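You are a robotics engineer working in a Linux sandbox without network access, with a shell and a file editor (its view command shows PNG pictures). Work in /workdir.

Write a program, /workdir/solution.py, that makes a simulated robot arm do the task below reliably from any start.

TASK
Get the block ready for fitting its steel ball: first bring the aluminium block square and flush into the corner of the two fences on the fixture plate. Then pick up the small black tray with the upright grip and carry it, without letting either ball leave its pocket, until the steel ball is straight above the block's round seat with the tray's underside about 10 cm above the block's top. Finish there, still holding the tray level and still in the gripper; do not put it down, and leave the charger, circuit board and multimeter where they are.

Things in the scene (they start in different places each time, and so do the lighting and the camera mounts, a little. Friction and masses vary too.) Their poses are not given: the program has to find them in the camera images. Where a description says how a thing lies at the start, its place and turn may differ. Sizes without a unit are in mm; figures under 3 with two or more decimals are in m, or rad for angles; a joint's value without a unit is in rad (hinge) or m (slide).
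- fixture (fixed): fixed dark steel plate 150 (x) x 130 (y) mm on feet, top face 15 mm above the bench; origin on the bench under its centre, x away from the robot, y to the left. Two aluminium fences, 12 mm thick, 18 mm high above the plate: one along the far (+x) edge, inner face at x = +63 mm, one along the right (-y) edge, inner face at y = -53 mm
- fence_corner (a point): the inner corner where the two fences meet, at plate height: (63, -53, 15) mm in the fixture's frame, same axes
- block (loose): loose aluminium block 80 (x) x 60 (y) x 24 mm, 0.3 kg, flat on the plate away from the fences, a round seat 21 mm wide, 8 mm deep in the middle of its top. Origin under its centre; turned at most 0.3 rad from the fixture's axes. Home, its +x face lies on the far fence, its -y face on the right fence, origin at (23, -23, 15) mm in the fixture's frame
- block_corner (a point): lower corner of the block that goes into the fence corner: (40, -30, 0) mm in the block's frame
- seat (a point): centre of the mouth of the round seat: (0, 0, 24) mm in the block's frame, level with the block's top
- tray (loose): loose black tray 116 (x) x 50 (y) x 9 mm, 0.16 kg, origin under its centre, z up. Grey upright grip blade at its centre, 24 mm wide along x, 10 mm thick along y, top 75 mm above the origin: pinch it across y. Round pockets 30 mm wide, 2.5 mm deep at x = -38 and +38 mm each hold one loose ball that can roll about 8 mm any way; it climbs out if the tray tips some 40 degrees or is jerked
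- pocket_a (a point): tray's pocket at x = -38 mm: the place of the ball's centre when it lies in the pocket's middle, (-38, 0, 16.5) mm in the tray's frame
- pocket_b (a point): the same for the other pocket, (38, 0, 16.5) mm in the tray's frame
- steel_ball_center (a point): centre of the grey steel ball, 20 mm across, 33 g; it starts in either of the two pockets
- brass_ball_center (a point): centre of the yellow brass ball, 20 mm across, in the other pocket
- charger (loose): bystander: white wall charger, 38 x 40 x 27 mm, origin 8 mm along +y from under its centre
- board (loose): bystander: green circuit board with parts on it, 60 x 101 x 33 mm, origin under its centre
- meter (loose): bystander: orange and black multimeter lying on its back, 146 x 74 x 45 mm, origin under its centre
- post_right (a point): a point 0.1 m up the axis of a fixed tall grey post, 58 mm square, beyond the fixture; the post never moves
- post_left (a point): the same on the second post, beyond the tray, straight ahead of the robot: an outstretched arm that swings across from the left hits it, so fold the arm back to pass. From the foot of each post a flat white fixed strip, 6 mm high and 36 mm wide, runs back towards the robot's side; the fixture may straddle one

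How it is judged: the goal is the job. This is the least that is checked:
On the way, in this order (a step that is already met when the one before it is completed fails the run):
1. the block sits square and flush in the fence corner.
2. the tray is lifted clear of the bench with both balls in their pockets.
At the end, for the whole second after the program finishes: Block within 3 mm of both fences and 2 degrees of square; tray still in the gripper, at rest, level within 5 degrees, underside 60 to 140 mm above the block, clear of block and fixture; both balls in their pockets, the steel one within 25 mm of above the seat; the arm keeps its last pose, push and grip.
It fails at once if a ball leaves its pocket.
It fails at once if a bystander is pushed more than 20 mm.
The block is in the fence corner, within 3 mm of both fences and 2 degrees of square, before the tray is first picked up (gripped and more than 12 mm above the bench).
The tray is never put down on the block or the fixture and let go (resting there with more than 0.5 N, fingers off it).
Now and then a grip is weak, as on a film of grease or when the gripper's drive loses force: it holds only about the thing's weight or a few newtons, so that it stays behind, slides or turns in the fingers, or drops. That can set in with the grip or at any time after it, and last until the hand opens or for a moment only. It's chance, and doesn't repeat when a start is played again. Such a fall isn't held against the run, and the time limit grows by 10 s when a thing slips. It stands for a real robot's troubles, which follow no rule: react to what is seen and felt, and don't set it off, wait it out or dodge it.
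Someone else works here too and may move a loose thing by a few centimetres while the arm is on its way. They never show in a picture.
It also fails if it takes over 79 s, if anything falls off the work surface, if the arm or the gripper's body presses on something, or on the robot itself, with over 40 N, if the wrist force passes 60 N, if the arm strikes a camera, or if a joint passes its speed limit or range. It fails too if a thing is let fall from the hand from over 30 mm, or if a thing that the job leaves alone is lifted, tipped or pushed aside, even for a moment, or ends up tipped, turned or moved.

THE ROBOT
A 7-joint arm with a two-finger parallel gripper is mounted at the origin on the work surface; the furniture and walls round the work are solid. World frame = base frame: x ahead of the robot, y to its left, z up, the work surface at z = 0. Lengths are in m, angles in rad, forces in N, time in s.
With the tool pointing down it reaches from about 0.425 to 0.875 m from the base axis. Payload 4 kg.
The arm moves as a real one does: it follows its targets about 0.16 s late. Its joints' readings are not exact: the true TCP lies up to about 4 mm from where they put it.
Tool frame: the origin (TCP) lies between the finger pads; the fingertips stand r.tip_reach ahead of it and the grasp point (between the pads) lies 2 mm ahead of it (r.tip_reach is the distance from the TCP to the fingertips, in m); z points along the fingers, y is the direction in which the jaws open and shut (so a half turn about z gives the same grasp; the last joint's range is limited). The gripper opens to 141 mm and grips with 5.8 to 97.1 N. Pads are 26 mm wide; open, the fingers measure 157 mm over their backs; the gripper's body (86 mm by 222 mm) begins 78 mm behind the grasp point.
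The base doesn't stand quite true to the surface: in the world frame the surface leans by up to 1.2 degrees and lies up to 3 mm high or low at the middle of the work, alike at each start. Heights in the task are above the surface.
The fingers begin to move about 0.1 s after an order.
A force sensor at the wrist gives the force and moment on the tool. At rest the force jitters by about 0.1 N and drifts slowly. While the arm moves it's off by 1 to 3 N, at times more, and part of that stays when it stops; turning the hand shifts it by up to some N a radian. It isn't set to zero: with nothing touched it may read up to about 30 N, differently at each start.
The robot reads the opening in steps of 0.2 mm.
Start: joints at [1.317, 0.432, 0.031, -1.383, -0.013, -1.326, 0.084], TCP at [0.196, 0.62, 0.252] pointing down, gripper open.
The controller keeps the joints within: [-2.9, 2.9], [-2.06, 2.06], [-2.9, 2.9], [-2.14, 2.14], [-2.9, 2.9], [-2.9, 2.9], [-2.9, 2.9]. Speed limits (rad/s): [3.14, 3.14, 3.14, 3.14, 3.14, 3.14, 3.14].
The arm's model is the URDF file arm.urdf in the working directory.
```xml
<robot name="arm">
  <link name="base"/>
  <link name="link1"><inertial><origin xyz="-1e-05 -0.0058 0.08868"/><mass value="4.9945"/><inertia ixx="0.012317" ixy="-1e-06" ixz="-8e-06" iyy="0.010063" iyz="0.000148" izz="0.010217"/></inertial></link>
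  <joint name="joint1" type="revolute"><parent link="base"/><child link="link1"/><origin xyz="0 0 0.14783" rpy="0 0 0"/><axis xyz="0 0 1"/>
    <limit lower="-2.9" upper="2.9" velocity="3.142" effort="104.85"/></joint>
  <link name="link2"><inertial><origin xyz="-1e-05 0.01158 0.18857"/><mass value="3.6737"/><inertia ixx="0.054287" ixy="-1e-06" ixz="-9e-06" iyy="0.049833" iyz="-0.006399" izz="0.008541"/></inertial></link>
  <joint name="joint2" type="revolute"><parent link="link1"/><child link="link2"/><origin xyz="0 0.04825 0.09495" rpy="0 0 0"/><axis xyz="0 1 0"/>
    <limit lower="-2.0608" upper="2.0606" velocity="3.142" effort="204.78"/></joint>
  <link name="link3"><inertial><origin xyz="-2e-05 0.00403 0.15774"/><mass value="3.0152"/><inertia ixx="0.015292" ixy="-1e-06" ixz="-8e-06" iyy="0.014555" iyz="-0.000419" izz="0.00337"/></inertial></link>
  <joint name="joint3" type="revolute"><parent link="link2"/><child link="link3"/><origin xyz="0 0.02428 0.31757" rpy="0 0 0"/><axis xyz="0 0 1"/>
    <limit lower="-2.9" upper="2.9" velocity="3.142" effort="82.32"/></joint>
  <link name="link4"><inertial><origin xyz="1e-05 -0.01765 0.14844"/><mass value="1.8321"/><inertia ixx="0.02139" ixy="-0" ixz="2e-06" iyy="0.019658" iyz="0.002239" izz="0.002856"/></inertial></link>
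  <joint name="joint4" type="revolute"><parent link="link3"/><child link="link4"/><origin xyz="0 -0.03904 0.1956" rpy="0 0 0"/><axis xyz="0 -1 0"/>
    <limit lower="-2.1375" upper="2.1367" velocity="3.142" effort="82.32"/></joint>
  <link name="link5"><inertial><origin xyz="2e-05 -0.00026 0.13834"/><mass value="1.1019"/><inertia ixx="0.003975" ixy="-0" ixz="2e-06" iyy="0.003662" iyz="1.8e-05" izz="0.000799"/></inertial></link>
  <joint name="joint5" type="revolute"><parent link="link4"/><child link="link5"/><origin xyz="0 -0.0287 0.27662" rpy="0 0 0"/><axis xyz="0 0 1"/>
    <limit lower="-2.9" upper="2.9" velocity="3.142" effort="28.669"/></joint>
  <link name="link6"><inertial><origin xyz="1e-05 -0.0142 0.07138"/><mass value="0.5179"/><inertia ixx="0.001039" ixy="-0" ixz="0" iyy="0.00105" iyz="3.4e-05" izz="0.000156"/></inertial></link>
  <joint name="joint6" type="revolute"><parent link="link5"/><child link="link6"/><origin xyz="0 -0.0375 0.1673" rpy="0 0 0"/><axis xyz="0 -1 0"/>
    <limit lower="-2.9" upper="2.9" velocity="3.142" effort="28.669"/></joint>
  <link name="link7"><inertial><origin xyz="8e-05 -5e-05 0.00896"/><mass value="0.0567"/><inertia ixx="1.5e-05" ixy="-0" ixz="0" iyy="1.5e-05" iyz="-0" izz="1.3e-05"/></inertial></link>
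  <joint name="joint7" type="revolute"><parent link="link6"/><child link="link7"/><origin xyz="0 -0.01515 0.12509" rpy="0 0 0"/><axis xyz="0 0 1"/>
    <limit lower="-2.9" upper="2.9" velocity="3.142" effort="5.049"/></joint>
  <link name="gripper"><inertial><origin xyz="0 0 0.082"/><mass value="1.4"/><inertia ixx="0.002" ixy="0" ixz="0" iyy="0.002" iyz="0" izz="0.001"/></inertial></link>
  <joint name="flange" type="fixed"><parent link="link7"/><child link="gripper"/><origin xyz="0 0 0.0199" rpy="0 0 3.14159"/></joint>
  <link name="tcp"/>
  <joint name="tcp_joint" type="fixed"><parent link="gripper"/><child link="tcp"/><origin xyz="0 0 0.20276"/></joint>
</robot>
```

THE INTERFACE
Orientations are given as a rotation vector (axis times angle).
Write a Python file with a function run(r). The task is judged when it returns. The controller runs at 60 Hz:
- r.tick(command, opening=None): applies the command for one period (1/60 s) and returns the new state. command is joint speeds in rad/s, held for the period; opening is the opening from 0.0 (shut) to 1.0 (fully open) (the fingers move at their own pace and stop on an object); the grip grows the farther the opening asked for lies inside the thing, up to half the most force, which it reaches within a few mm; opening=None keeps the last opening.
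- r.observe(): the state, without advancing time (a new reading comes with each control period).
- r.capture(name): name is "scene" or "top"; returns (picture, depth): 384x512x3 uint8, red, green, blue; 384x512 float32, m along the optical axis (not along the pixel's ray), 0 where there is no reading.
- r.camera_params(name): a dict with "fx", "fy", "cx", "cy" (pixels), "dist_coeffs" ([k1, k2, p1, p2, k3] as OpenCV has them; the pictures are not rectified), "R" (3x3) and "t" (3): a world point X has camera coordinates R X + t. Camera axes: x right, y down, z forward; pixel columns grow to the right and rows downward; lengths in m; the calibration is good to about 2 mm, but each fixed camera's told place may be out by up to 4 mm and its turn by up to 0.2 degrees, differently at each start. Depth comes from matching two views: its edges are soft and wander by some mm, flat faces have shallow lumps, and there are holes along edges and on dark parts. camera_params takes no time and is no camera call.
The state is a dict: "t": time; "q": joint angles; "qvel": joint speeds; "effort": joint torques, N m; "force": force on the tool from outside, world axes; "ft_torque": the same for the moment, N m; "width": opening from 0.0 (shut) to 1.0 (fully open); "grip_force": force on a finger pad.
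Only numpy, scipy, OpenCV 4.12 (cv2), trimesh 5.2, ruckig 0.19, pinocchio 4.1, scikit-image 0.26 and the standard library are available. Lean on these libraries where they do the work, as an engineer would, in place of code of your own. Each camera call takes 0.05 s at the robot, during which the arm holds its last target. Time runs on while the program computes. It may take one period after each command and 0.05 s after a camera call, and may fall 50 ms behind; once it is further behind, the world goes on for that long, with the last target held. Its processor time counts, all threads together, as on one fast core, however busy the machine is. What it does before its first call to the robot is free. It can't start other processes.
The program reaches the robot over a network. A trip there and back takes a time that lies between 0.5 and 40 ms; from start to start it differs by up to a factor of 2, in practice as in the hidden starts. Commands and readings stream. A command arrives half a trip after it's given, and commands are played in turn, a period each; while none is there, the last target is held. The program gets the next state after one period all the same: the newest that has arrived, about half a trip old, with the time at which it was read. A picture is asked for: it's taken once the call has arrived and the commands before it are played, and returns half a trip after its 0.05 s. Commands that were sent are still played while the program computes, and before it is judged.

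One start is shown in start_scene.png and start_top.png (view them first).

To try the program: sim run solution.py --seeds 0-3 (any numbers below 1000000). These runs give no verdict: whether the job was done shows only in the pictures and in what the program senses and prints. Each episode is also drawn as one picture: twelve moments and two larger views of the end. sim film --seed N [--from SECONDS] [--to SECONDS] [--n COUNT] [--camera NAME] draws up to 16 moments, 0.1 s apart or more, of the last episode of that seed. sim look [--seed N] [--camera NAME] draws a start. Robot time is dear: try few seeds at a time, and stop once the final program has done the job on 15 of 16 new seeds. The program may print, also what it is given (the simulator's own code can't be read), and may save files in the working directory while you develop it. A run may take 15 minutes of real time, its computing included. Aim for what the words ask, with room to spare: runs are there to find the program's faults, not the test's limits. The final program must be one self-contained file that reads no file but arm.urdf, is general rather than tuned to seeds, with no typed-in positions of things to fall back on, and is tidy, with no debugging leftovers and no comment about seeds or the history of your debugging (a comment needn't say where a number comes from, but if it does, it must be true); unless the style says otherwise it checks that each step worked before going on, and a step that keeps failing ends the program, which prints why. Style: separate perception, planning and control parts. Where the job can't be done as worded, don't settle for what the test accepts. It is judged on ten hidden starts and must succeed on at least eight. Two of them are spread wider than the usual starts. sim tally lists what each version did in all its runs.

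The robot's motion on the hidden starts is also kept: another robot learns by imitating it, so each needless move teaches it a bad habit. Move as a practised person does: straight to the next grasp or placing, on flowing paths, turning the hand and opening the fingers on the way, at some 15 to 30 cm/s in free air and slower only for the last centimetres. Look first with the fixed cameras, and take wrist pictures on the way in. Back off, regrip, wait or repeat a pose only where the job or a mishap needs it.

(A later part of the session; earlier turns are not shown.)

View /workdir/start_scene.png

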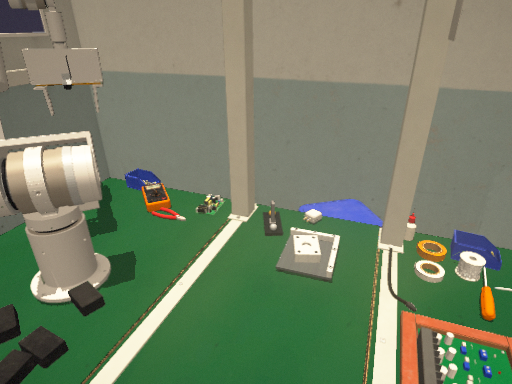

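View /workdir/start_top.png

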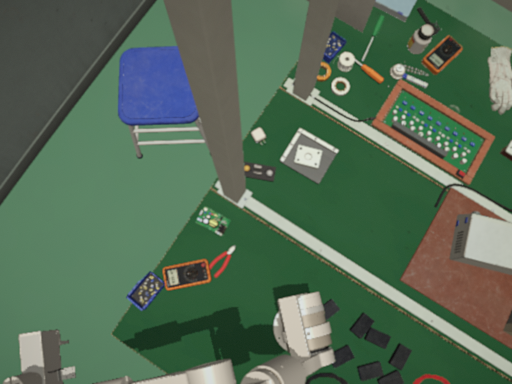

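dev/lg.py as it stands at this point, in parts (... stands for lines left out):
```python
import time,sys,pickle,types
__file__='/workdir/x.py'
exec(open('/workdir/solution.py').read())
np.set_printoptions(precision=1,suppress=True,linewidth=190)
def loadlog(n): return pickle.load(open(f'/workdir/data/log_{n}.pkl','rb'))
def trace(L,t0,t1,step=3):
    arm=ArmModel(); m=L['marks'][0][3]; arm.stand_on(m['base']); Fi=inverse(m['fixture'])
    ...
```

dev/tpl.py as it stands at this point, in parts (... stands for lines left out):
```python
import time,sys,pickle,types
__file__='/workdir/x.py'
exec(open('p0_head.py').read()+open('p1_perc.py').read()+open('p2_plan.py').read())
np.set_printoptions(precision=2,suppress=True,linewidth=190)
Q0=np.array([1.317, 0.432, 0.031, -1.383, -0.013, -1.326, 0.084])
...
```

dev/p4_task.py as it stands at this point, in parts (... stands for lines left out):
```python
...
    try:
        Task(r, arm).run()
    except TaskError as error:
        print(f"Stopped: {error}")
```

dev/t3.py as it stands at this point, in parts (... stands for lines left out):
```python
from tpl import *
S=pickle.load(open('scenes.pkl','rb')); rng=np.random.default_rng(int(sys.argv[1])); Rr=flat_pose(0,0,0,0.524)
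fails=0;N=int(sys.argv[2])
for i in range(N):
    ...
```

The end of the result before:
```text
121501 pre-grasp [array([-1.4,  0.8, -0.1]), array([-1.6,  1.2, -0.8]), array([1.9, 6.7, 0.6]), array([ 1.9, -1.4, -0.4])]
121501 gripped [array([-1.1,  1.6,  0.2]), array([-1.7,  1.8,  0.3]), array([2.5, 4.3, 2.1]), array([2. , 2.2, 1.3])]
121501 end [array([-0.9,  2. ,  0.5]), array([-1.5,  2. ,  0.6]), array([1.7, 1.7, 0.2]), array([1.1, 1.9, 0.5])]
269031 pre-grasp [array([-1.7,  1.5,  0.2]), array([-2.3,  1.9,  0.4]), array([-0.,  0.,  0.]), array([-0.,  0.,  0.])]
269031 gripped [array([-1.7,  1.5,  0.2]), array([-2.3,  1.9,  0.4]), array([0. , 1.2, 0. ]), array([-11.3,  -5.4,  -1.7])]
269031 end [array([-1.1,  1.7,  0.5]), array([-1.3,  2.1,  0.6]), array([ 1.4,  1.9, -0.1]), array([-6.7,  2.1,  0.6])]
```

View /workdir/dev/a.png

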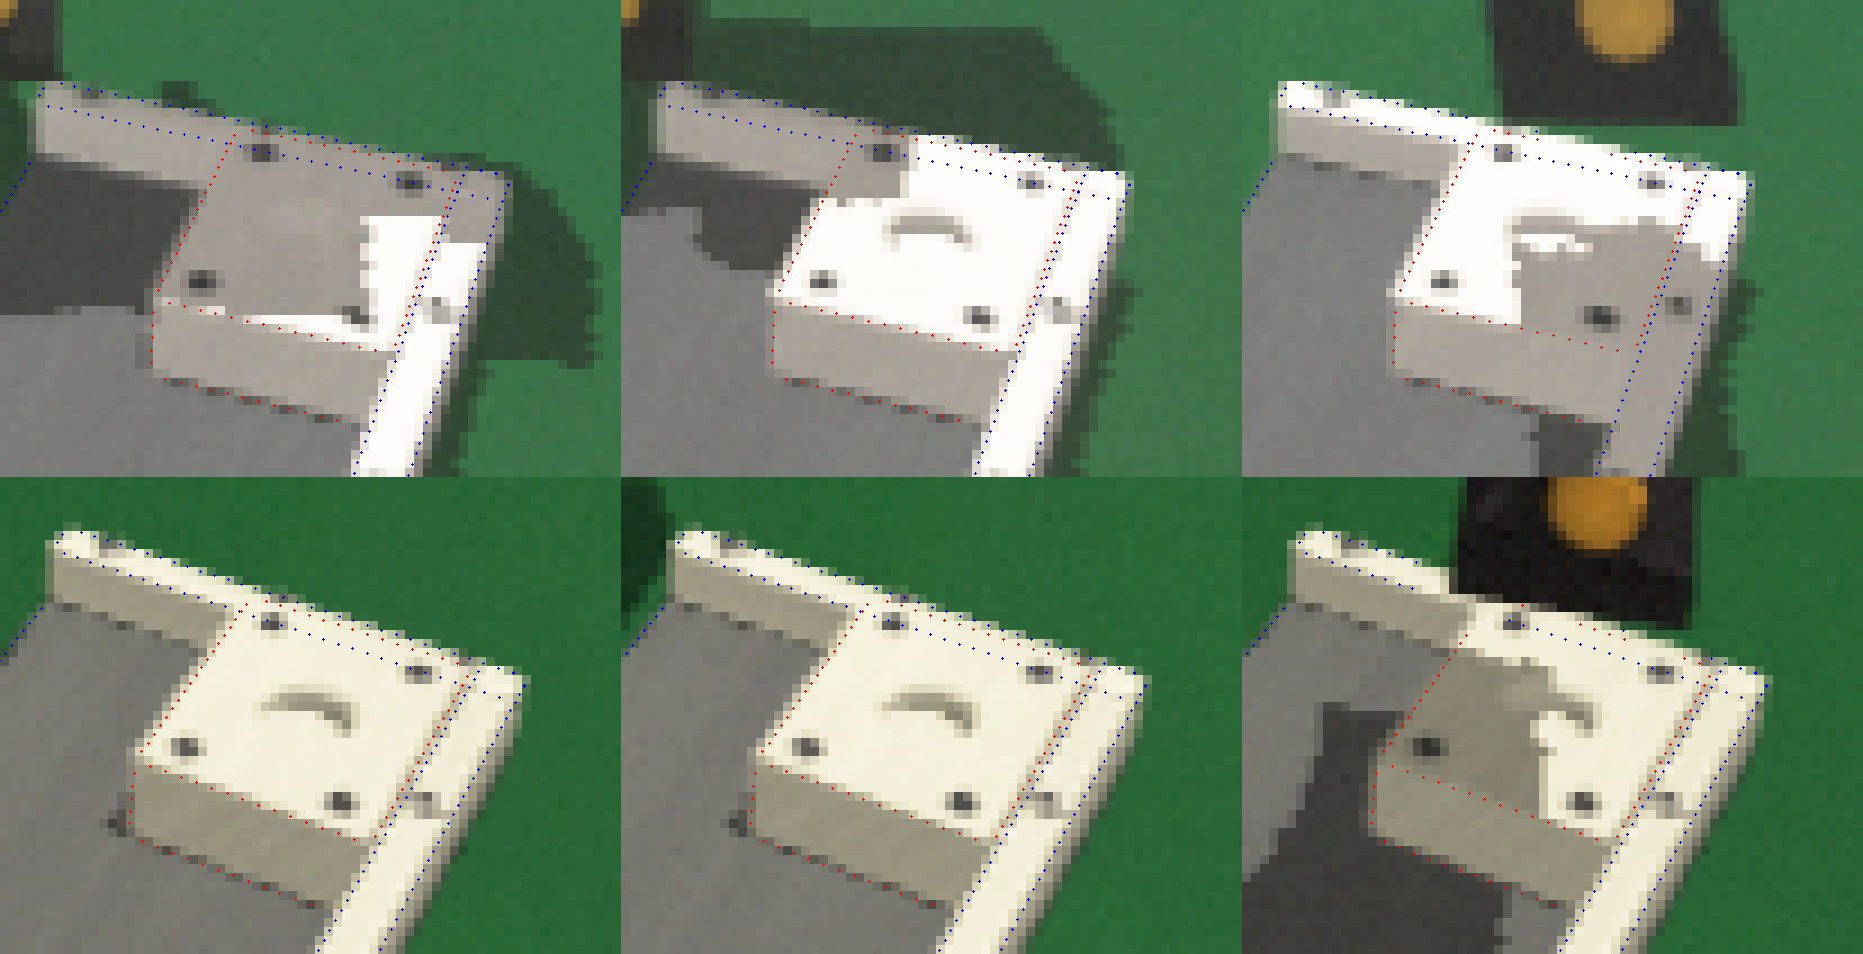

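```bash
cd /workdir/dev; cat > t6.py <<'E'
import sys
src=open('/workdir/solution.py').read()
import numpy as np, pickle
from common import load
def variant(graz,gamma,plate=True):
    s=src.replace("keep = (shape.normals[:, 2] > 0) | (outline & (facing > 0.4))","keep = ((shape.normals[:, 2] > 0) & (outline | ((to_camera * shape.outwards).sum(1) > %f))) | (outline & (facing > 0.4))"%graz)
    s=s.replace('"metal": red,','"metal": 255*(red/255)**%f,'%gamma)
    G={'__file__':'/workdir/x.py','__name__':'__main__'}; exec(s,G); return G
class Fake:
    def __init__(s,P,shots): s.P=P; s.shots=shots
    def camera_params(s,n): return s.P[n]
    def capture(s,n): return s.shots[n]
np.set_printoptions(precision=1,suppress=True,linewidth=190)
for graz,gamma in ((0,1),(0.4,1),(0,2),(0.4,2),(0.4,1.5)):
    G=variant(graz,gamma); globals().update({k:v for k,v in G.items() if not k.startswith('__')})
    def start(P,shots):
        p=Perception(Fake(P,shots)); V=p.look(); p.level(V); p.window=(np.array([.3,-.5]),np.array([.65,-.2])); p._find_fixture(V); p.find_block(V); return p,V
    D=[]
    for i in range(16):
        d=load(i); p,V=start({n:d[n+'_p'] for n in TRUST},{n:d[n][0] for n in TRUST})
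        b=[inverse(p.fixture)@fit_edges([v],BLOCK_SHAPE,p.block) for v in V]; D.append([*((b[0]-b[1])[:2,3]*1e3),57.3*(yaw_of(b[0])-yaw_of(b[1]))])
    o=[]
    for n in ('121501','269031'):
        L=pickle.load(open(f'/workdir/data/log_{n}.pkl','rb')); p,V=start(L['params'],{s[0]:s[4] for s in L['shots'][:2]})
        for s in L['shots'][8::2]:
            v=View(p.cameras['scene'],*s[4]); e=apply(BLOCK_HOME,BLOCK_SHAPE.points); us=(e[:,0]<0.053)&(e[:,1]>-0.043)
            T=inverse(p.fixture@BLOCK_HOME)@fit_edges([v],BLOCK_SHAPE,p.fixture@BLOCK_HOME,usable=us); o.append([*(T[:2,3]*1e3),57.3*yaw_of(T)])
    print(graz,gamma,'scene-top',np.mean(D,0),np.std(D,0),'home',np.mean(o,0),np.std(o,0))
E
OMP_NUM_THREADS=1 python t6.py
```

```text
0 1 scene-top [ 1.4  0.7 -0. ] [0.5 0.3 0.2] home [1.5 1.3 0.2] [0.3 0.2 0.2]
0.4 1 scene-top [2.4 0.9 0. ] [1.  1.3 0.3] home [1.5 0.7 0.2] [0.3 0.2 0.2]
0 2 scene-top [ 1.4  0.6 -0. ] [0.4 0.2 0.2] home [1.5 1.  0.2] [0.2 0.2 0.3]
0.4 2 scene-top [1.6 1.6 0. ] [0.8 0.6 0.3] home [1.5 0.7 0.2] [0.2 0.3 0.2]
0.4 1.5 scene-top [1.9 1.3 0.1] [0.9 1.1 0.3] home [1.4 0.7 0.2] [0.2 0.2 0.2]
```

```bash
cd /workdir/dev; python - <<'E'
s=open('p1_perc.py').read()
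s=s.replace('''"metal": red,''','''"metal": red * red / 255,''')
s=s.replace('''        self.yellow = (red''','''        self.brightness = red
        self.yellow = (red''')
# --- Shape: sample points for direct scoring
s=s.replace('''+ 0.014

    @staticmethod''','''+ 0.014
        span = spaced(-self.reach, self.reach, 0.005)
        cells = grid_points(span, span, [self.levels[-1]])
        self.face, self.ring = (cells[mask] for mask in self.patch(self.levels[-1], cells[:, :2]))

    @staticmethod''')
s=s.replace('''def search_flat(''','''def evidence(views, points, colour):
    """What the views that see each point say about it, from -1 to +1."""
    votes = np.array([view.evidence(points, colour) for view in views])
    return votes.sum(0) / np.maximum(np.abs(votes).sum(0), 1)


def match(views, shape, poses):
    """For each pose, how well the shape's top face is seen there: 1 fully, 0 hidden, -1 absent."""
    face, ring = (evidence(views, np.array([apply(T, points) for T in poses]), shape.colour)
                  for points in (shape.face, shape.ring))
    return face.mean(1) - np.maximum(ring, 0).mean(1)


def search_flat(''')
s=s.replace('''        votes = np.array([view.evidence(points, shape.colour) for view in views])
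        evidence = votes.sum(0) / np.maximum(np.abs(votes).sum(0), 1)
        if taken is not None:
            evidence[taken.distance(points)[0] < 0] = -1
        maps += [evidence, np.maximum(evidence, 0)]
''','''        seen = evidence(views, points, shape.colour)
        if taken is not None:
            seen[taken.distance(points)[0] < 0] = -1
        maps += [seen, np.maximum(seen, 0)]
''')
s=s[:s.index("class Perception:")]+'''class Perception:
    """Keeps the poses of the things, as seen by the two fixed cameras."""

    FOUND = 0.35

    def __init__(self, robot):
        self.robot = robot
        self.cameras = {name: Camera(name, robot.camera_params(name)) for name in TRUST}
        self.first_views = self.look("scene", "top")
        levelling = [fit_bench(view) for view in self.first_views]
        for camera, to_bench in zip(self.cameras.values(), levelling):
            camera.frame = to_bench @ camera.frame
        self.base = blend(*levelling, 0.25)
        self.posts = self.clutter = self.bay = None
        self.fixture = self.block = self.tray = self.first_tray = self.steel = None

    def look(self, *names):
        shots = [(name, self.robot.capture(name)) for name in names]
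        return [View(self.cameras[name], *shot) for name, shot in shots]

    def survey(self, on_robot):
        """Find everything in the first views; `on_robot` tells which points belong to the robot."""
        views = self.first_views

        def tall_points():
            points = np.vstack([view.cloud() for view in views])
            points = points[(points[:, 2] > 0.09) & (np.linalg.norm(points[:, :2], axis=1) < 1.0)]
            return points[~on_robot(points)]

        feet = np.array([post[:2, 3] for post in find_posts(tall_points())])
        self.bay = (feet.min(0) - [0.3, 0.2], feet.max(0) + [0.15, 0.2])
        self._find_fixture(views)
        points = tall_points()
        self.posts = find_posts(points)
        for post in self.posts:
            points = points[POST.at(post).distance(points)[0] > 0.025]
        _, first, counts = np.unique(np.floor(points / 0.02) @ [1, 1e3, 1e6],
                                     return_index=True, return_counts=True)
        self.clutter = points[first[counts >= 3]]
        self.find_block(views)
        self.find_tray(views)
        self.first_tray = self.tray

    def _find_fixture(self, views):
        """Find the fixture, and shift the cameras so that they agree on its place."""
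        rough, score = search_flat(views, FIXTURE_SHAPE, 0.0, *self.bay, np.arange(-1.2, 1.3, 0.12))
        if score < 0.25:
            raise TaskError("the fixture is not seen")
        fits = [fit_edges([view], FIXTURE_SHAPE, fit_edges([view], FIXTURE_SHAPE, rough))
                for view in views]
        self.fixture = blend(*fits, TRUST["top"])
        for view, fit in zip(views, fits):
            view.camera.frame = shifted(view.camera.frame, self.fixture[:3, 3] - fit[:3, 3])

    def _search_block(self, views):
        middle = self.fixture[:2, 3]
        return search_flat(views, BLOCK_SHAPE, PLATE_TOP, middle - 0.08, middle + 0.08,
                           yaw_of(self.fixture) + np.arange(-0.7, 0.71, 0.1))

    def _fit_block(self, views, rough):
        # Edges beside a fence are left out: the fence's own edges would be taken for them.
        edges = apply(inverse(self.fixture) @ rough, BLOCK_SHAPE.points)
        usable = (edges[:, 0] < FAR_FENCE.low[0] - 0.01) & (edges[:, 1] > RIGHT_FENCE.high[1] + 0.01)
        return fit_edges(views, BLOCK_SHAPE, rough, usable=usable)

    def find_block(self, views):
        """Find the block anywhere on the plate, in views that the arm does not block."""
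        rough, score = self._search_block(views)
        if score < self.FOUND:
            raise TaskError("the block is not seen on the fixture")
        self.block = self._fit_block(views, rough)

    def find_tray(self, views):
        """Find the tray anywhere between the posts, in views that the arm does not block."""
        rough, score = search_flat(views, TRAY_SHAPE, 0.0, *self.bay, np.arange(-1.0, 2.1, 0.15),
                                   taken=FIXTURE_BULK.at(self.fixture))
        if score < self.FOUND:
            raise TaskError("the tray is not seen standing on the bench")
        self.tray = fit_edges(views, TRAY_SHAPE, rough)
        span = spaced(-0.012, 0.012, 0.002)
        yellow = np.zeros(2)
        for view in views:
            for k, pocket in enumerate(POCKETS):
                points = apply(self.tray, pocket + grid_points(span, span, [0]))
                yellow[k] += (view.yellow[view.locate(points)[0]] & view.unhidden(points)).sum()
        if yellow.max() < 10 + 2 * yellow.min():
            raise TaskError("the brass ball is not seen in a pocket")
        self.steel = POCKETS[yellow.argmin()]

    def _track(self, views, shape, last, rough):
        """Whether a thing is "seen", "hidden" or "lost", and which pose to refine."""
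        at_last, at_rough = match(views, shape, [last, rough])
        if at_rough > max(at_last + 0.15, self.FOUND):
            return "seen", rough
        if at_last > self.FOUND:
            return "seen", last
        return ("hidden" if at_last > -0.12 else "lost"), last

    def track_block(self, views):
        status, rough = self._track(views, BLOCK_SHAPE, self.block, self._search_block(views)[0])
        if status == "seen":
            self.block = self._fit_block(views, rough)
        return status

    def track_tray(self, views):
        place, yaws = self.tray[:2, 3], yaw_of(self.tray) + np.arange(-0.7, 0.71, 0.1)
        rough = search_flat(views, TRAY_SHAPE, 0.0, place - 0.08, place + 0.08, yaws,
                            taken=FIXTURE_BULK.at(self.fixture))[0]
        status, rough = self._track(views, TRAY_SHAPE, self.tray, rough)
        if status == "seen":
            self.tray = fit_edges(views, TRAY_SHAPE, rough)
        return status

    def carried_tray(self, views, expected):
        """Pose of the tray in the hand, which can slide down and swing between the pads; None
        if too little of it is seen."""
        pivot = pose(GRIP_HEIGHT * UP)
        poses = [expected @ pivot @ pose(-drop * UP, (0, swing, 0)) @ inverse(pivot)
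                 for drop in np.arange(-0.009, 0.043, 0.003) for swing in np.arange(-0.32, 0.33, 0.08)]
        status, rough = self._track(views, TRAY_SHAPE, expected,
                                    poses[match(views, TRAY_SHAPE, poses).argmax()])
        if status != "seen":
            return None
        freedom = np.array([0.0005, 0.003, 0.01, 0.002, 0.05, 0.02])
        return fit_edges(views, TRAY_SHAPE, fit_edges(views, TRAY_SHAPE, rough, freedom), freedom)

    @staticmethod
    def pocket_empty(views, tray):
        """Whether a pocket lies in full view and shows nothing brighter than the tray."""
        span = spaced(-BALL_PLAY, BALL_PLAY, 0.002)
        for pocket in POCKETS:
            points = apply(tray, pocket + grid_points(span, span, [0]))
            verdicts = []
            for view in views:
                if view.unhidden(points).all():
                    black = np.median(view.brightness[view.locate(apply(tray, TRAY_SHAPE.face))[0]])
                    verdicts.append(view.brightness[view.locate(points)[0]].max() < 1.4 * black)
            if verdicts and all(verdicts):
                return True
        return False

    def bench_points(self, views):
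        """Points of bare bench, and points of the low things on it apart from the tray."""
        bare, things = [], []
        for shots, tray in ((self.first_views, self.first_tray), (views, self.tray)):
            for view in shots:
                points = view.cloud(view.green)
                bare.append(points[np.abs(points[:, 2]) < 0.015])
                points = view.cloud(cv2.erode((~view.green).astype(np.uint8), np.ones((3, 3))) > 0)
                points = points[(points[:, 2] > -0.01) & (points[:, 2] < 0.05)] * [1, 1, 0]
                things.append(points[TRAY.at(tray).distance(points)[0] > 0.015])
        return np.vstack(bare) * [1, 1, 0], np.vstack(things)


'''
open('p1_perc.py','w').write(s)

s=open('p0_head.py').read()
s=s.replace('''def spaced(''','''def separation(A, B):
    """Distance and angle between two poses."""
    return np.linalg.norm((A - B)[:3, 3]), np.linalg.norm(pin.log3(A[:3, :3].T @ B[:3, :3]))


def spaced(''')
s=s.replace("BALL_RADIUS = 0.010\n","")
s=s.replace("POST = Box","GRIP_HEIGHT = 0.050\nPOST = Box")
open('p0_head.py','w').write(s)

s=open('p2_plan.py').read()
s=s.replace("        self.base = np.eye(4)\n","").replace("        self.base = base\n","")
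s=s.replace('''        spheres = np.array(arm + fingers)
''','''        spheres = np.array(arm + fingers)
        self.body = body
''')
s=s.replace('''        corners = grid_points([-0.058, 0.0, 0.058], [-0.025, 0.025], [0.0])
''','''        # The carried tray counts as deeper than it is, to leave room for it to slip.
        corners = grid_points(spaced(-0.058, 0.058, 0.03), [-0.025, 0.025], [-0.015])
''')
s=s.replace("MIN_ROOM = 0.008","MIN_ROOM = 0.012")
a=s.index("    def path(self"); b=s.index("    def _rate(")
s=s[:a]+'''    def path(self, start, lead_out, lead_in, goal, level=None):
        """A path from `start` through `lead_out`, across free air and through `lead_in`, whose
        joints are roughly `goal`. With `level`, a TCP pose, the hand keeps that lean and moves
        gently. None if the path found is not safe."""
        out = np.zeros((0, 7))
        if lead_out:
            out = self.postures(lead_out, [start] * len(lead_out), start, 5)[0]
        into = self.postures(lead_in, [goal] * len(lead_in), goal, 6)[0]
        between = self._first_crossing(out[-1] if lead_out else start, into[0])
        free = Waypoint(level, FREE_SPEED if level is None else CARRY_SPEED, close=False, level_only=True)
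        waypoints = lead_out + [free] * len(between) + lead_in
        waypoints.insert(0, Waypoint(speed=waypoints[0].speed))
        Q = self._smooth(np.vstack([start, out, between, into]), waypoints)
        path = Path(self.arm, Q, [waypoint.speed for waypoint in waypoints],
                    lead_in=len(Q) - len(lead_in), acceleration=0.7 if level is None else 0.4)

        samples = np.arange(3 * len(Q) - 2) / 3
        probes = [Waypoint(level, close=waypoints[int(x)].close or waypoints[int(np.ceil(x))].close,
                           level_only=True) for x in samples]
        lean_error, room = self._linearise(path.at_waypoint(samples), probes)[4:]
        path.room = room.min()
        safe = (self._linearise(Q, waypoints)[4].max() < 0.0015
                and lean_error.max() < lean_error[0] + 0.004
                and room.min() >= min(self.MIN_ROOM, room[0] - 0.002))
        return path if safe else None

    def _first_crossing(self, leave, arrive):
        """Joints between two configurations, to be relaxed into a path."""
        ends = np.array([self.arm.tcp(q)[:3, 3] for q in (leave, arrive)])
        count = int(max(np.linalg.norm(ends[1] - ends[0]) / 0.06, np.abs(arrive - leave).max() / 0.2))
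        shares = np.linspace(0, 1, count + 2)[1:-1, None]
        between = leave + shares * (arrive - leave)
        # To swing past a post, begin with the arm folded so that the path stays on its near side.
        right, left = np.sort(np.arctan2(ends[:, 1], ends[:, 0]))
        if any(right < np.arctan2(post.frame[1, 3], post.frame[0, 3]) < left
               for post in self.obstacles.tall):
            folded = np.array([-0.3, 0.0, -2.05, 0.0, -1.4])
            between[:, 1:6] += np.minimum(2 * np.sin(np.pi * shares), 1) * (folded - between[:, 1:6])
        return between

    def ranked(self, start, options):
        """Yield the options that can be reached, best first, each with its joints."""
        waiting, rated = sorted(options, key=lambda option: option.cost), []
        while waiting or rated:
            if waiting and (not rated or rated[0][0] > waiting[0].cost + 0.25):
                rated = sorted(rated + self._rate(start, waiting[:12]), key=lambda entry: entry[0])
                waiting = waiting[12:]
            else:
                yield rated.pop(0)[1:]

    def paths(self, start, lead_out, options, level=None):
        """Yield safe paths to the best few options, each with its option."""
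        for option, goal in islice(self.ranked(start, options), 6):
            path = self.path(start, lead_out, option.lead_in, goal, level)
            if path is not None:
                yield path, option

    def _rate(self, start, options):
        """(cost with distance and tightness added, option, joints) of the options within reach."""
        ends = [option.lead_in[-1] for option in options]
        fronts = [option.lead_in[0] for option in options]
        guesses = np.array([self.arm.upright_joints(end.pose) for end in ends])
        goals, miss, room = self.postures(ends, guesses, guesses, 10)
        _, front_miss, front_room = self.postures(fronts, goals, goals, 5)
        miss, room = np.maximum(miss, front_miss), np.minimum(room, front_room)
        extra = 0.15 * np.linalg.norm(goals - start, axis=1) + (np.maximum(0.024 - room, 0) / 0.014) ** 2
        return [(option.cost + extra[k], option, goals[k]) for k, option in enumerate(options)
                if miss[k] < 0.002 and room[k] >= self.MIN_ROOM + 0.002]


class Path:
    """A smooth joint path with a speed limit at each waypoint; `lead_in` numbers the waypoint at
    which the final approach begins."""

    JOINT_SPEED = 1.3

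    def __init__(self, arm, Q, speeds, lead_in, acceleration):
        places = np.array([arm.tcp(q)[:3, 3] for q in Q])
        # Distance along the path is the TCP's, with a share for the joints so that turns count too.
        steps = np.hypot(np.linalg.norm(np.diff(places, axis=0), axis=1),
                         0.1 * np.abs(np.diff(Q, axis=0)).max(1))
        self.knots = np.r_[0, np.cumsum(np.maximum(steps, 1e-4))]
        self.spline = CubicSpline(self.knots, Q, bc_type="natural")
        self.trace = CubicSpline(self.knots, places, bc_type="natural")
        self.speeds, self.lead_in, self.acceleration = np.array(speeds), lead_in, acceleration
        self.end = Q[-1]

    def waypoint_at(self, distance):
        return np.interp(distance, self.knots, np.arange(len(self.knots)))

    def at_waypoint(self, index):
        return self.spline(np.interp(index, np.arange(len(self.knots)), self.knots))

    def timed(self):
        """Distances along the path, one for each control period, from rest to rest."""
        s = spaced(0, self.knots[-1], min(0.001, self.knots[-1] / 4))
        limit = np.min([np.interp(s, self.knots, self.speeds) ** 2,
                        (self.JOINT_SPEED / (np.abs(self.spline(s, 1)).max(1) + 1e-9)) ** 2,
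                        1.5 * self.acceleration / (np.linalg.norm(self.trace(s, 2), axis=1) + 1e-9)], axis=0)
        limit[[0, -1]] = 0
        gain = 2 * self.acceleration * s
        limit = np.minimum.accumulate(limit - gain) + gain
        limit = np.minimum.accumulate((limit + gain)[::-1])[::-1] - gain
        speed = np.sqrt(np.maximum(limit, 0))
        times = np.r_[0, np.cumsum(2 * np.diff(s) / (speed[1:] + speed[:-1]))]
        clock = np.arange(-4, times[-1] * RATE + 6) / RATE
        return uniform_filter1d(np.interp(clock, times, s), 9, mode="nearest")


def hand_pose(thing, point, yaw, lean):
    """TCP pose at a point of a thing, jaws across the `yaw` direction, fingers leaning towards it."""
    return thing @ flat_pose(*point, yaw) @ pose(rotvec=(0, np.pi - lean, 0)) @ HALF_TURN


def push_options(fixture, block):
    """Ways to cradle the block's free corner between the open fingers and slide it home.

    One finger meets the near face and the other the left face, so each presses the block flat
    on the fence opposite. The option's goal is the TCP pose with the block home."""
    home = fixture @ BLOCK_HOME
    options = []
    for cost, angle in ((0.0, 0.66), (0.15, 0.92), (0.2, 0.45), (0.4, 1.1)):
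        ahead = np.array([np.sin(angle), -np.cos(angle), 0])
        between = np.array([-0.040, 0.030, 0]) + APPROACH_OPENING / 2 * np.array(
            [np.cos(angle), -np.sin(angle), 0])
        for lean in (0.0, -0.15, 0.15, -0.3, 0.3):
            # Leaning forwards the fingertips' corners touch; leaning back, the block's top edge.
            front = (PAD_HALF_WIDTH * np.cos(lean) + FINGERTIP * np.sin(lean)
                     + 0.012 * max(-np.tan(lean), 0))
            height = 0.010 + FINGERTIP * np.cos(lean) + PAD_HALF_WIDTH * abs(np.sin(lean))
            cradle = hand_pose(np.eye(4), between - front * ahead + height * UP, angle - np.pi / 2, lean)
            for T in (cradle, cradle @ HALF_TURN):
                def beside(thing, gap, rise=0.0):
                    return thing @ shifted(T, (-gap, gap, rise))

                lead_in = [Waypoint(beside(block, 0.019, 0.065), 0.17),
                           Waypoint(beside(block, 0.016, 0.032), 0.09),
                           Waypoint(beside(block, 0.013, 0.010), 0.07),
                           Waypoint(beside(block, 0.007, 0.001), 0.06)]
                if separation(block, home)[0] > 0.02:
                    lead_in += [Waypoint(beside(block, 0.0), 0.06),
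                                Waypoint(beside(blend(block, home, 0.45), 0.0), 0.06),
                                Waypoint(beside(home, 0.003), 0.035)]
                lead_in.append(Waypoint(beside(home, -0.005), 0.02))
                options.append(Option(cost + 1.5 * abs(lean), lead_in, home @ T))
    return options


def after_push(fixture, T):
    """Waypoints that take the fingers off the block's faces and up."""
    return [Waypoint(shifted(T, fixture[:3, :3] @ [-gap, gap, rise]), speed)
            for gap, rise, speed in ((0.009, 0.001, 0.08), (0.015, 0.018, 0.15), (0.018, 0.05, 0.25))]


def along_fingers(T, stops):
    return [Waypoint(T @ pose((0, 0, -back)), speed) for back, speed in stops]


def pinch_options(tray, yaw, height, leans):
    """Ways to pinch the blade with the jaws across the `yaw` direction of the tray, the hand
    leaning by one of the angles. The option's goal is the TCP pose at the grip."""
    options = []
    for lean in np.radians(leans):
        grip = hand_pose(tray, (0, 0, height + 0.008 * abs(np.sin(lean))), yaw, lean) @ pose(-0.002 * UP)
        for T in (grip, grip @ HALF_TURN):
            lead_in = along_fingers(T, ((0.075, 0.17), (0.04, 0.13), (0.015, 0.09), (0.0, 0.05)))
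            options.append(Option(0.5 * abs(lean), lead_in, T))
    return options


def carrying_grips(tray, leans=range(-16, 65, 8)):
    """Pinches across the blade's thickness, leaning along the tray to keep clear of a post."""
    return pinch_options(tray, 0.0, GRIP_HEIGHT, leans)


def shifting_grips(tray):
    """Pinches on the blade's narrow edges, which turn the hand's long body along the tray."""
    return pinch_options(tray, np.pi / 2, GRIP_HEIGHT + 0.006, range(-32, 33, 8))


def roomy_places(arm, seen, bare, things):
    """Carrying grips at free places to which the tray can be slid; the goal is the tray's pose."""
    things = things[np.linalg.norm(things - seen.tray[:3, 3], axis=1) < 0.22]
    ground = cKDTree(np.vstack([bare, apply(seen.tray, TRAY_SHAPE.face * [1, 1, 0])]))
    corners = grid_points([-0.066, 0.066], [-0.033, 0.033], [0])
    steps = np.arange(-0.1, 0.11, 0.02)
    options = []
    for x, y, turn in grid_points(steps, steps, [0.0, 0.3, 0.6, -0.3]):
        place = seen.tray @ flat_pose(x, y, 0, turn)
        if ground.query(apply(place, corners))[0].max() > 0.02:
            continue
        if any(TRAY_BULK.at(blend(seen.tray, place, share)).distance(things)[0].min(initial=1) < 0.014
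               for share in (1.0, 0.75, 0.5, 0.25)):
            continue
        for grip in carrying_grips(place, (0, 16, 32)):
            body = apply(grip.goal, arm.body)
            if min(POST.at(post).distance(body)[0].min() for post in seen.posts) > 0.03:
                options.append(Option(grip.cost + 5 * np.hypot(x, y) + 0.4 * abs(turn), grip.lead_in, place))
    return options


def slide_waypoints(start, end):
    """Skim from one TCP pose to the other, just off the bench, and come down on it again."""
    skim = [Waypoint(shifted(blend(start, end, share), 0.005 * UP), speed)
            for share, speed in ((0.05, 0.06), (0.35, 0.1), (0.65, 0.1), (0.95, 0.04))]
    return skim + [Waypoint(shifted(end, -0.001 * UP), 0.015)]


def lift_waypoints(T):
    return [Waypoint(shifted(T, rise * UP), speed) for rise, speed in ((0.02, 0.1), (0.055, 0.15))]


def hover_options(seen, held, yaw):
    """Level tray poses with the steel ball's pocket straight above the seat, turned from `yaw`."""
    seat = apply(seen.fixture @ BLOCK_HOME, SEAT)
    options = []
    for turn in 0.2 * np.arange(-15, 16):
        tray = flat_pose(*(seat + HOVER_HEIGHT * UP), yaw + turn) @ pose(-seen.steel * [1, 1, 0])
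        T = tray @ inverse(held)
        options.append(Option(0.15 * abs(turn), [Waypoint(T, CARRY_SPEED, close=False)], T))
    return options


def set_down_options(place, held, grip):
    """Stand the tray level on the bench where it was, or else go back to the pose of the grip."""
    options = []
    for cost, T in ((0.0, place @ inverse(held)), (1.0, shifted(grip, max(sag(grip, held, place), 0) * UP))):
        lead_in = [Waypoint(shifted(T, rise * UP), speed)
                   for rise, speed in ((0.045, 0.12), (0.012, 0.03), (-0.004, 0.015))]
        options.append(Option(cost, lead_in, T))
    return options


def sag(grip, held, tray):
    """How far below the pose `tray` the tray hangs when it is held as `held` at the TCP pose `grip`."""
    return (tray - grip @ held)[2, 3]


def clear_view_options(fixture):
    """Hand raised and drawn back from the fixture, out of both cameras' way."""
    bearing = np.arctan2(fixture[1, 3], fixture[0, 3])
    T = hand_pose(flat_pose(0, 0, 0, bearing), (0.34, 0, 0.26), 0.0, 0.0)
    poses = [T @ flat_pose(0, 0, 0, turn) for turn in np.arange(-2.4, 2.5, 0.6)]
    return [Option(0.0, [Waypoint(T, close=False)], T) for T in poses]


'''
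s=s.replace('''class Obstacles:''','''@dataclass
class Option:
    """One way to end a move: what it costs, its last waypoints, and the pose it is meant to reach."""
    cost: float
    lead_in: list
    goal: np.ndarray


class Obstacles:''')
s=s.replace("FREE_SPEED = 0.28\n","FREE_SPEED = 0.28\nCARRY_SPEED = 0.2\nHOVER_HEIGHT = 0.100\n")
open('p2_plan.py','w').write(s)
s=open('p0_head.py').read()
s=s.replace("from dataclasses import dataclass\n","from dataclasses import dataclass\nfrom itertools import islice\n").replace("import deque","import Counter, deque")
open('p0_head.py','w').write(s)
E
cat > p3_ctl.py <<'E'
# ======================================================================================
# Control
# ======================================================================================

class Controller:
    """Streams joint targets, works the gripper and watches the wrist force."""

    BUMP = 12.0
    TOUCH = 5.0
    LAG_TICKS = 11

    def __init__(self, robot, arm):
        self.robot, self.arm = robot, arm
        self.state = robot.observe()
        self.q = np.array(self.state["q"])
        self.opening = FULL_OPENING
        self.force = self.idle_force = np.array(self.state["force"])
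        self.trail = deque([self.q], maxlen=2 * self.LAG_TICKS)

    @property
    def width(self):
        return self.state["width"] * FULL_OPENING

    @property
    def load(self):
        """Force on the hand, less what the sensor reads when nothing is touched."""
        return self.force - self.idle_force

    def target(self):
        return self.arm.tcp(self.q)

    def measured(self):
        return self.arm.tcp(np.array(self.robot.observe()["q"]))

    def tick(self, q=None, tare=False):
        speed = np.zeros(7) if q is None else np.clip((q - self.q) * RATE, -2.0, 2.0)
        self.state = self.robot.tick(speed, self.opening / FULL_OPENING)
        self.q = self.q + speed / RATE
        self.trail.append(self.q)
        self.force = self.force + 0.4 * (self.state["force"] - self.force)
        if tare:
            self.idle_force = self.idle_force + 0.05 * np.clip(self.load, -2, 2)

    def settle(self):
        """Hold the target until the arm has caught up with it."""
        for k in range(RATE // 2):
            self.tick()
            if k >= self.LAG_TICKS and np.abs(self.state["qvel"]).max() < 0.01:
                break

    def follow(self, path, events=(), alarm=None, touch_from=np.inf):
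        """Follow a path. Returns None if all went well, or else why the arm stopped.

        Each event, (waypoint number, function), is called once on passing that waypoint, and
        `alarm` at every period; a reason returned by either brakes the arm on its path.
        From waypoint `touch_from` on contact is expected, and ends the move."""
        distances, events = path.timed(), list(events)
        progress, pace, reason = 0.0, 1.0, None
        lingering = np.linalg.norm(self.load)
        while progress < len(distances) - 1 and pace > 0:
            progress += pace
            distance = np.interp(progress, np.arange(len(distances)), distances)
            reached = path.waypoint_at(distance)
            self.tick(path.spline(distance), tare=reached < touch_from)
            force = np.linalg.norm(self.load)
            lingering = min(lingering, force)
            if reached >= touch_from and force > self.TOUCH:
                return reason
            if force > self.BUMP + lingering:
                self._recoil()
                return "the hand bumped into something"
            if reason is None and events and reached >= events[0][0]:
                reason = events.pop(0)[1]()
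            if reason is None and alarm is not None:
                reason = alarm()
            if reason is not None:
                pace -= path.acceleration / (0.14 * RATE)
        return reason

    def _recoil(self):
        """Take the target back along its trail to before the contact."""
        for q in list(self.trail)[::-4]:
            self.tick(q)
        self.settle()

    def press(self, directions, force, travel):
        """Push along each direction until it is resisted with the force; False if it never is."""
        origin, firm = self.target()[:3, 3], 0
        for _ in range(4 * RATE):
            resistance = -directions @ self.load
            firm = firm + 1 if (resistance > 0.65 * force).all() else 0
            if firm >= 6:
                return True
            if np.linalg.norm(self.target()[:3, 3] - origin) > travel or np.linalg.norm(self.load) > 35:
                break
            velocity = np.clip(0.0018 * (force - resistance), -0.015, 0.015) @ directions
            self.tick(self.q + self.arm.joint_step(self.q, np.r_[velocity, 0, 0, 0] / RATE))
        return False

    def set_opening(self, opening):
        self.opening = opening

    def close(self, thickness):
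        """Close gently on a thing; True if something that thick is then between the pads."""
        while self.opening > thickness - 0.006:
            self.opening -= 0.06 / RATE
            self.tick()
        self.opening = 0.0
        for _ in range(RATE // 2):
            self.tick()
            if self.state["grip_force"] > 30:
                break
        return abs(self.width - thickness) < 0.003

    def open(self):
        self.opening = APPROACH_OPENING
        for _ in range(RATE):
            self.tick()
            if self.width > APPROACH_OPENING - 0.012:
                break


E
cat > p4_task.py <<'E'
# ======================================================================================
# Task
# ======================================================================================

class Task:
    """The steps of the job. Each returns None when it worked, or else what went wrong."""

    MAX_FAILURES = 5
    PRESS_FORCE = 10.0

    def __init__(self, robot, arm):
        self.arm = arm
        self.control = Controller(robot, arm)
        self.seen = Perception(robot)
        arm.stand_on(self.seen.base)
        self.seen.survey(lambda points: arm.covers(self.control.q, points))
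        self.way_out = []        # waypoints that take the hand clear of where it is
        self.unsure = False      # the things have to be found anew
        self.block_home = False
        self.grip = None         # TCP pose at which the tray was gripped
        self.held = None         # the tray's pose in the tool frame while it is gripped
        self.grip_weak = False
        self.slips = 0
        self.done = False

    def run(self):
        failures = Counter()
        while not self.done:
            step = self.next_step()
            trouble = step()
            if trouble is not None:
                print(f"{step.__name__}: {trouble}")
                failures[step] += 1
                if failures[step] >= self.MAX_FAILURES:
                    raise TaskError(f"{step.__name__} keeps failing: {trouble}")

    def next_step(self):
        if self.held is not None:
            return self.carry_tray if self.block_home and not self.grip_weak else self.set_tray_down
        if self.unsure:
            return self.look_again
        return self.take_tray if self.block_home else self.push_block

    # ---- helpers

    def paths(self, options, level=None):
        planner = Planner(self.arm, Obstacles(self.seen, self.held))
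        return planner.paths(self.control.q, self.way_out, options, level)

    def plan(self, options, purpose, level=None):
        for path, option in self.paths(options, level):
            return path, option.goal
        raise TaskError(f"no safe path to {purpose}")

    def move(self, path, **watching):
        self.way_out = []
        return self.control.follow(path, **watching)

    def track(self, tracker, views):
        """Track a thing, with the top camera too if the scene camera does not show it."""
        status = tracker(views)
        if status != "seen":
            status = tracker(views + self.seen.look("top"))
        self.unsure |= status == "lost"

    def check_block(self, views):
        """Trouble if the block is seen to be out of the corner."""
        status = self.seen.track_block(views)
        far, right, turn = fence_gaps(self.seen.fixture, self.seen.block)
        if status == "lost" or max(far, right) > 0.0035 or abs(turn) > np.radians(2):
            self.block_home = False
            self.unsure |= status == "lost"
            return "the block is not flush in the corner"
        return None

    def displaced(self, planned, now, distance, angle):
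        apart, turned = separation(planned, now)
        return self.unsure or apart > distance or turned > angle

    # ---- steps

    def look_again(self):
        path, _ = self.plan(clear_view_options(self.seen.fixture), "a place out of the cameras' way")
        trouble = self.move(path)
        self.control.settle()
        views = self.seen.look("scene", "top")
        self.seen.find_tray(views)
        if self.seen.pocket_empty(views, self.seen.tray):
            raise TaskError("a ball has left its pocket")
        self.unsure = False
        if not self.block_home or self.check_block(views):
            self.seen.find_block(views)
            self.unsure = False
        return trouble

    def push_block(self):
        seen, control, planned = self.seen, self.control, self.seen.block

        def last_look():
            self.track(seen.track_block, seen.look("scene"))
            return "the block has been moved" if self.displaced(planned, seen.block, 0.005, 0.1) else None

        path, home = self.plan(push_options(seen.fixture, seen.block), "the block")
        control.set_opening(APPROACH_OPENING)
        trouble = self.move(path, events=[(path.lead_in + 0.3, last_look)], touch_from=path.lead_in + 3)
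        if trouble is not None:
            if not self.displaced(planned, seen.block, 0.005, 0.1):
                self.way_out, self.unsure = along_fingers(control.target(), [(0.04, 0.15)]), True
            return trouble
        firm = control.press((seen.fixture[:3, :2] * [1, -1]).T, self.PRESS_FORCE, travel=0.04)
        self.way_out = after_push(seen.fixture, control.target())
        if not firm or separation(control.measured(), home)[0] > 0.012:
            self.unsure = True
            return "the block did not come up against both fences"
        seen.block, self.block_home = seen.fixture @ BLOCK_HOME, True
        self.track(seen.track_tray, seen.look("scene"))
        return None

    def pinch(self, path, grip, thickness):
        """Go to the blade and close on it, looking at the things once more on the way in."""
        seen, control, planned = self.seen, self.control, self.seen.tray
        looked_wrong = None

        def last_look():
            nonlocal looked_wrong
            views = seen.look("scene")
            self.track(seen.track_tray, views)
            looked_wrong = self.check_block(views)
            if self.displaced(planned, seen.tray, 0.005, 0.1):
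                looked_wrong = looked_wrong or "the tray has been moved"
            return looked_wrong

        control.set_opening(APPROACH_OPENING)
        trouble = self.move(path, events=[(path.lead_in + 0.1, last_look),
                                          (path.lead_in + 2, lambda: control.set_opening(thickness + 0.02))])
        if looked_wrong is not None:
            return looked_wrong
        if trouble is None and control.close(thickness):
            seen.tray = planned
            self.grip, self.held, self.grip_weak, self.slips = grip, inverse(grip) @ planned, False, 0
            self.way_out = lift_waypoints(grip)
            return None
        self.let_go()
        self.unsure = True
        return trouble or "the fingers did not close on the blade"

    def let_go(self):
        self.control.open()
        self.held = None
        self.way_out = along_fingers(self.control.target(), [(0.02, 0.12), (0.05, 0.2)])

    def take_tray(self):
        seen = self.seen
        for path, option in self.paths(carrying_grips(seen.tray)):
            held = inverse(option.goal) @ seen.tray
            carries = Planner(self.arm, Obstacles(seen, held)).paths(
                path.end, lift_waypoints(option.goal), hover_options(seen, held, yaw_of(seen.tray)), option.goal)
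            if next(carries, None) is not None:
                return self.pinch(path, option.goal, thickness=0.010)
        return self.make_room() or "no room for the hand beside the post, so the tray was slid clear"

    def make_room(self):
        """Slide the tray along the bench to where the hand can pinch the blade across its thickness."""
        seen, control = self.seen, self.control
        places = roomy_places(self.arm, seen, *seen.bench_points(seen.look("scene", "top")))
        places = list(islice(Planner(self.arm, Obstacles(seen, np.eye(4))).ranked(control.q, places), 6))
        for path, option in self.paths(shifting_grips(seen.tray)):
            held = inverse(option.goal) @ seen.tray
            planner = Planner(self.arm, Obstacles(seen, held))
            for place, _ in places:
                skim = slide_waypoints(option.goal, place.goal @ inverse(held))
                slide = planner.path(path.end, [], skim, path.end, level=option.goal)
                if slide is None:
                    continue
                trouble = self.pinch(path, option.goal, thickness=0.024)
                if trouble is None:
                    trouble = self.move(slide, touch_from=len(skim) - 0.5)
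                    control.settle()
                    seen.tray, self.unsure = place.goal, trouble is not None
                    self.let_go()
                return trouble
        raise TaskError("no room to pinch the tray's blade, and no free place to slide it to")

    def grip_alarm(self):
        if self.control.width < 0.006:
            return "the tray slipped out of the fingers"
        return None

    def check_grip(self, *cameras):
        """Look at the tray in the hand. Returns its pose, and trouble if it has slipped."""
        before = self.control.measured()
        views = self.seen.look(*cameras)
        hand = blend(before, self.control.measured(), 0.5)
        expected = hand @ self.held
        tray = self.seen.carried_tray(views, expected)
        if tray is None:
            return views, None, None
        if expected[2, 3] - tray[2, 3] > 0.008 or abs(tilt_of(tray) - tilt_of(expected)) > np.radians(3):
            self.held = inverse(hand) @ tray
            self.slips += 1
            return views, tray, "the tray slid in the fingers"
        return views, tray, None

    def carry_tray(self):
        seen, control = self.seen, self.control

        def lifted():
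            trouble = self.check_grip("scene")[2]
            self.grip_weak = trouble is not None
            return trouble

        tray = control.target() @ self.held
        level = flat_pose(0, 0, 0, yaw_of(tray)) @ inverse(self.held)
        events = [(len(self.way_out), lifted)] if self.way_out else []
        path, _ = self.plan(hover_options(seen, self.held, yaw_of(tray)), "the place above the seat", level)
        trouble = self.move(path, events=events, alarm=self.grip_alarm)
        if trouble is None:
            control.settle()
            views, tray, trouble = self.check_grip("scene", "top")
            self.grip_weak = self.slips > 1 or sag(self.grip, self.held, seen.tray) > 0.02
            trouble = trouble or self.check_block(views[:1])
            if tray is not None and seen.pocket_empty(views, tray):
                raise TaskError("a ball has left its pocket")
            control.tick()
        if self.grip_alarm():
            trouble = self.grip_alarm()
            control.open()
            self.held = None
            self.track(seen.track_tray, seen.look("scene"))
        self.done = trouble is None
        return trouble

    def set_tray_down(self):
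        """Stand the tray on the bench where it was, to grip it anew or to free the hand."""
        seen, control = self.seen, self.control
        options = set_down_options(seen.tray, self.held, self.grip)
        if separation(control.target(), options[0].goal)[0] < 0.09:
            for option in options:
                del option.lead_in[0]
        path, _ = self.plan(options, "the tray's place on the bench", control.target())
        trouble = self.move(path, alarm=self.grip_alarm, touch_from=len(path.knots) - 2.3)
        control.settle()
        self.let_go()
        self.unsure |= trouble is not None
        return trouble


def run(r):
    arm = ArmModel()
    try:
        Task(r, arm).run()
        print("Done: the block is in the corner and the steel ball is held above its seat.")
    except TaskError as error:
        print(f"Stopped: {error}")
E
cat > dbg.py <<'E'


import pickle, time
np.set_printoptions(precision=1, suppress=True, linewidth=170)
def xyy(T): return np.array([T[0,3]*1000,T[1,3]*1000,np.degrees(yaw_of(T))])
LOG=dict(ticks=[],shots=[],marks=[]); CUR={}
def now(): return '%5.2f'%CUR['r'].observe()['t']
def mark(tag,s): LOG['marks'].append((tag,len(LOG['ticks']),len(LOG['shots']),dict(fixture=s.fixture,block=s.block,tray=s.tray,steel=s.steel,base=s.base,posts=s.posts,clutter=s.clutter,cams=[x.frame for x in s.cameras.values()])))
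def wrap(cls,name,after):
    f=getattr(cls,name)
    def g(self,*a,**k):
        o=f(self,*a,**k); after(self,o,*a,**k); return o
    g.__name__=name; setattr(cls,name,g)
def gaps(s): return np.array(fence_gaps(s.fixture,s.block))*[1e3,1e3,57.3]
def _s(s,o,*a): mark('survey',s); print(now(),'survey fx',xyy(s.fixture),'gaps',gaps(s),'tray',xyy(s.tray),'steel',s.steel[0],'post',(inverse(s.tray)@max(s.posts,key=lambda p:p[1,3]))[:2,3]*1e3)
wrap(Perception,'survey',_s)
_tr=Perception._track
def _track(s,v,sh,last,rough):
    CUR['m']=match(v,sh,[last,rough])*100; return _tr(s,v,sh,last,rough)
Perception._track=_track
wrap(Perception,'track_block',lambda s,o,v:(mark('block',s),print(now(),' block',o,len(v),CUR['m'],gaps(s))))
wrap(Perception,'track_tray',lambda s,o,v:(mark('tray',s),print(now(),' tray',o,len(v),CUR['m'],xyy(s.tray))))
def _c(s,o,v,e):
    mark('carried',s); LOG['marks'][-1][3].update(expected=e,got=o,n=len(v))
    if o is None: print(now(),' carried unseen',CUR['m']); return
    d=inverse(e)@o; seat=apply(s.fixture@BLOCK_HOME,SEAT)
    print(now(),' carried',CUR['m'],'d',d[:3,3]*1e3,np.degrees(pin.log3(d[:3,:3])),'tilt %.1f'%np.degrees(tilt_of(o)),'pocket-seat',(apply(o,s.steel*[1,1,0])-seat)*1e3)
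wrap(Perception,'carried_tray',_c)
_f=Controller.follow
def follow(c,path,**k):
    t=now(); o=_f(c,path,**k); T=c.target()
    print(now(),'move from',t,'room %.0f lean %.0f'%(path.room*1e3,np.degrees(np.pi-tilt_of(T))),'->',o,'load',c.load); return o
Controller.follow=follow
def _p(c,o,d,*a,**k):
    s=CUR['task'].seen; print(now(),'press',o,-d@c.load,'Fz %.1f'%c.load[2],'meas',(inverse(s.fixture)@c.measured())[:3,3]*1e3)
wrap(Controller,'press',_p)
wrap(Controller,'close',lambda c,o,*a:print(now(),'close',o,'w %.1f gf %.0f'%(c.width*1e3,c.state['grip_force']),c.load))
wrap(Task,'__init__',lambda t,o,*a:CUR.update(task=t))
class Spy:
    def __init__(s,r): s.r=r
    def __getattr__(s,n): return getattr(s.r,n)
    def tick(s,c,o=None):
        st=s.r.tick(c,o); LOG['ticks'].append((np.array(c),o,st)); return st
    def capture(s,n):
        a=s.r.observe(); im=s.r.capture(n); LOG['shots'].append((n,len(LOG['ticks']),a,s.r.observe(),im)); return im
_run=run
def run(r):
    CUR['r']=r; spy=Spy(r)
    try:
        _run(spy)
        for _ in range(60): spy.tick(np.zeros(7),LOG['ticks'][-1][1])
        t=CUR.get('task')
        if t and t.held is not None: print('  after 1 s:',end=''); t.check_grip('scene','top')
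        else: spy.capture('scene'); spy.capture('top')
    finally:
        LOG['params']={n:r.camera_params(n) for n in TRUST}
        name='%06d'%(int(abs(r.camera_params('scene')['t'][0])*1e7)%1000000); print('log',name)
        pickle.dump(LOG,open('/workdir/data/log_%s.pkl'%name,'wb'))
E
sh mk.sh
cat > t3.py <<'E'
# offline planning stress test: planning only, on synthetic layouts
from lg import *
np.set_printoptions(precision=2)
Q0=np.array([1.317, 0.432, 0.031, -1.383, -0.013, -1.326, 0.084]); arm=ArmModel()
S=pickle.load(open('scenes.pkl','rb')); rng=np.random.default_rng(int(sys.argv[1])); Rr=flat_pose(0,0,0,0.524)
def mk(s):
    o=types.SimpleNamespace(**s); o.cameras={i:types.SimpleNamespace(frame=f) for i,f in enumerate(s['cams'])}; return o
class Ctl:
    def __init__(s): s.q=Q0.copy(); s.log=[]; s.width=0.01
    def target(s): return arm.tcp(s.q)
    def measured(s): return s.target()
    def follow(s,p,**k):
        s.log.append('T%.1f r%.0f l%.0f len%.2f'%(len(p.timed())/60,p.room*1e3,np.degrees(np.pi-tilt_of(arm.tcp(p.end))),p.knots[-1])); s.q=p.end; s.room=min(getattr(s,'room',1),p.room)
    def press(s,*a,**k): return True
    def close(s,t): return True
    def __getattr__(s,n):
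        if n=='room': raise AttributeError
        return lambda *a,**k:None
fails=0;N=int(sys.argv[2]);slid=0
for i in range(N):
    o=mk(S[i%16])
    while True:
        o.tray=Rr@flat_pose(rng.uniform(.12,.43),rng.uniform(-.48,-.31),0,rng.uniform(-.65,.65))
        o.fixture=Rr@flat_pose(rng.uniform(.11,.36),rng.uniform(-.66,-.42),0,rng.uniform(-.3,.3))
        ch=Rr@flat_pose(rng.uniform(.34,.44),rng.uniform(-.5,-.32),0,0)
        pts=apply(o.tray,grid_points(spaced(-.058,.058,.01),[-.025,.025],[0.005])); cp=apply(ch,grid_points(*[spaced(-.022,.022,.005)]*2,[0.005]))
        if FIXTURE_BULK.at(o.fixture).distance(np.vstack([pts,cp]))[0].min()>0.01 and min(POST.at(p).distance(pts)[0].min() for p in o.posts)>0.018 and TRAY.at(o.tray).distance(cp)[0].min()>0.012: break
    o.block=o.fixture@flat_pose(rng.uniform(-.025,.003),rng.uniform(-.002,.017),.015,rng.uniform(-.3,.3))
    o.steel=POCKETS[rng.integers(2)]
    things=np.vstack([cp,apply(o.fixture,grid_points(spaced(-.075,.075,.005),spaced(-.065,.065,.005),[0])),apply(Rr,grid_points(spaced(0,.46,.005),[-.267,-.25],[0])),apply(Rr,grid_points(spaced(.36,.46,.005),[-.287],[0]))])*[1,1,0]
    o.bench_points=lambda v:(apply(Rr,grid_points(spaced(0,.47,.008),spaced(-.7,-.27,.008),[0])),things[TRAY.at(o.tray).distance(things)[0]>0.015])
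    o.look=lambda *a:[]; o.track_tray=o.track_block=lambda v:'seen'; o.carried_tray=lambda v,e:e; o.pocket_empty=lambda *a:False
    arm.stand_on(o.base); t=Task.__new__(Task); t.__dict__.update(arm=arm,control=Ctl(),seen=o,way_out=[],unsure=False,block_home=False,grip=None,held=None,grip_weak=False,slips=0,done=False)
    post=max(o.posts,key=lambda p:p[1,3]); d=(i,'tray',o.tray[:2,3],'%.2f'%yaw_of(o.tray),'post',(inverse(o.tray)@post)[:2,3]*100,'fx',o.fixture[:2,3],'%.2f'%yaw_of(o.fixture),o.steel[0]); T0=o.tray
    import io,contextlib; buf=io.StringIO(); t0=time.process_time(); err=''
    with contextlib.redirect_stdout(buf):
        try: t.run()
        except TaskError as e: err='FAIL '+str(e); fails+=1
    cpu=time.process_time()-t0; n=len(t.control.log); slid+=n>3
    if err or n>3 or cpu>2.5 or float(t.control.log[-1].split('len')[1])>0.55: print(*d,'cpu %.1f'%cpu,err,'\n     ',t.control.log,(inverse(T0)@o.tray)[:2,3]*100,'%.2f'%yaw_of(inverse(T0)@o.tray))
print('fails',fails,'slid',slid,N)
E
export OMP_NUM_THREADS=1 OPENBLAS_NUM_THREADS=1; for k in 1 2 3; do python t3.py $k 50 > o$k.txt 2>&1 & done; wait; cat o1.txt o2.txt o3.txt
```

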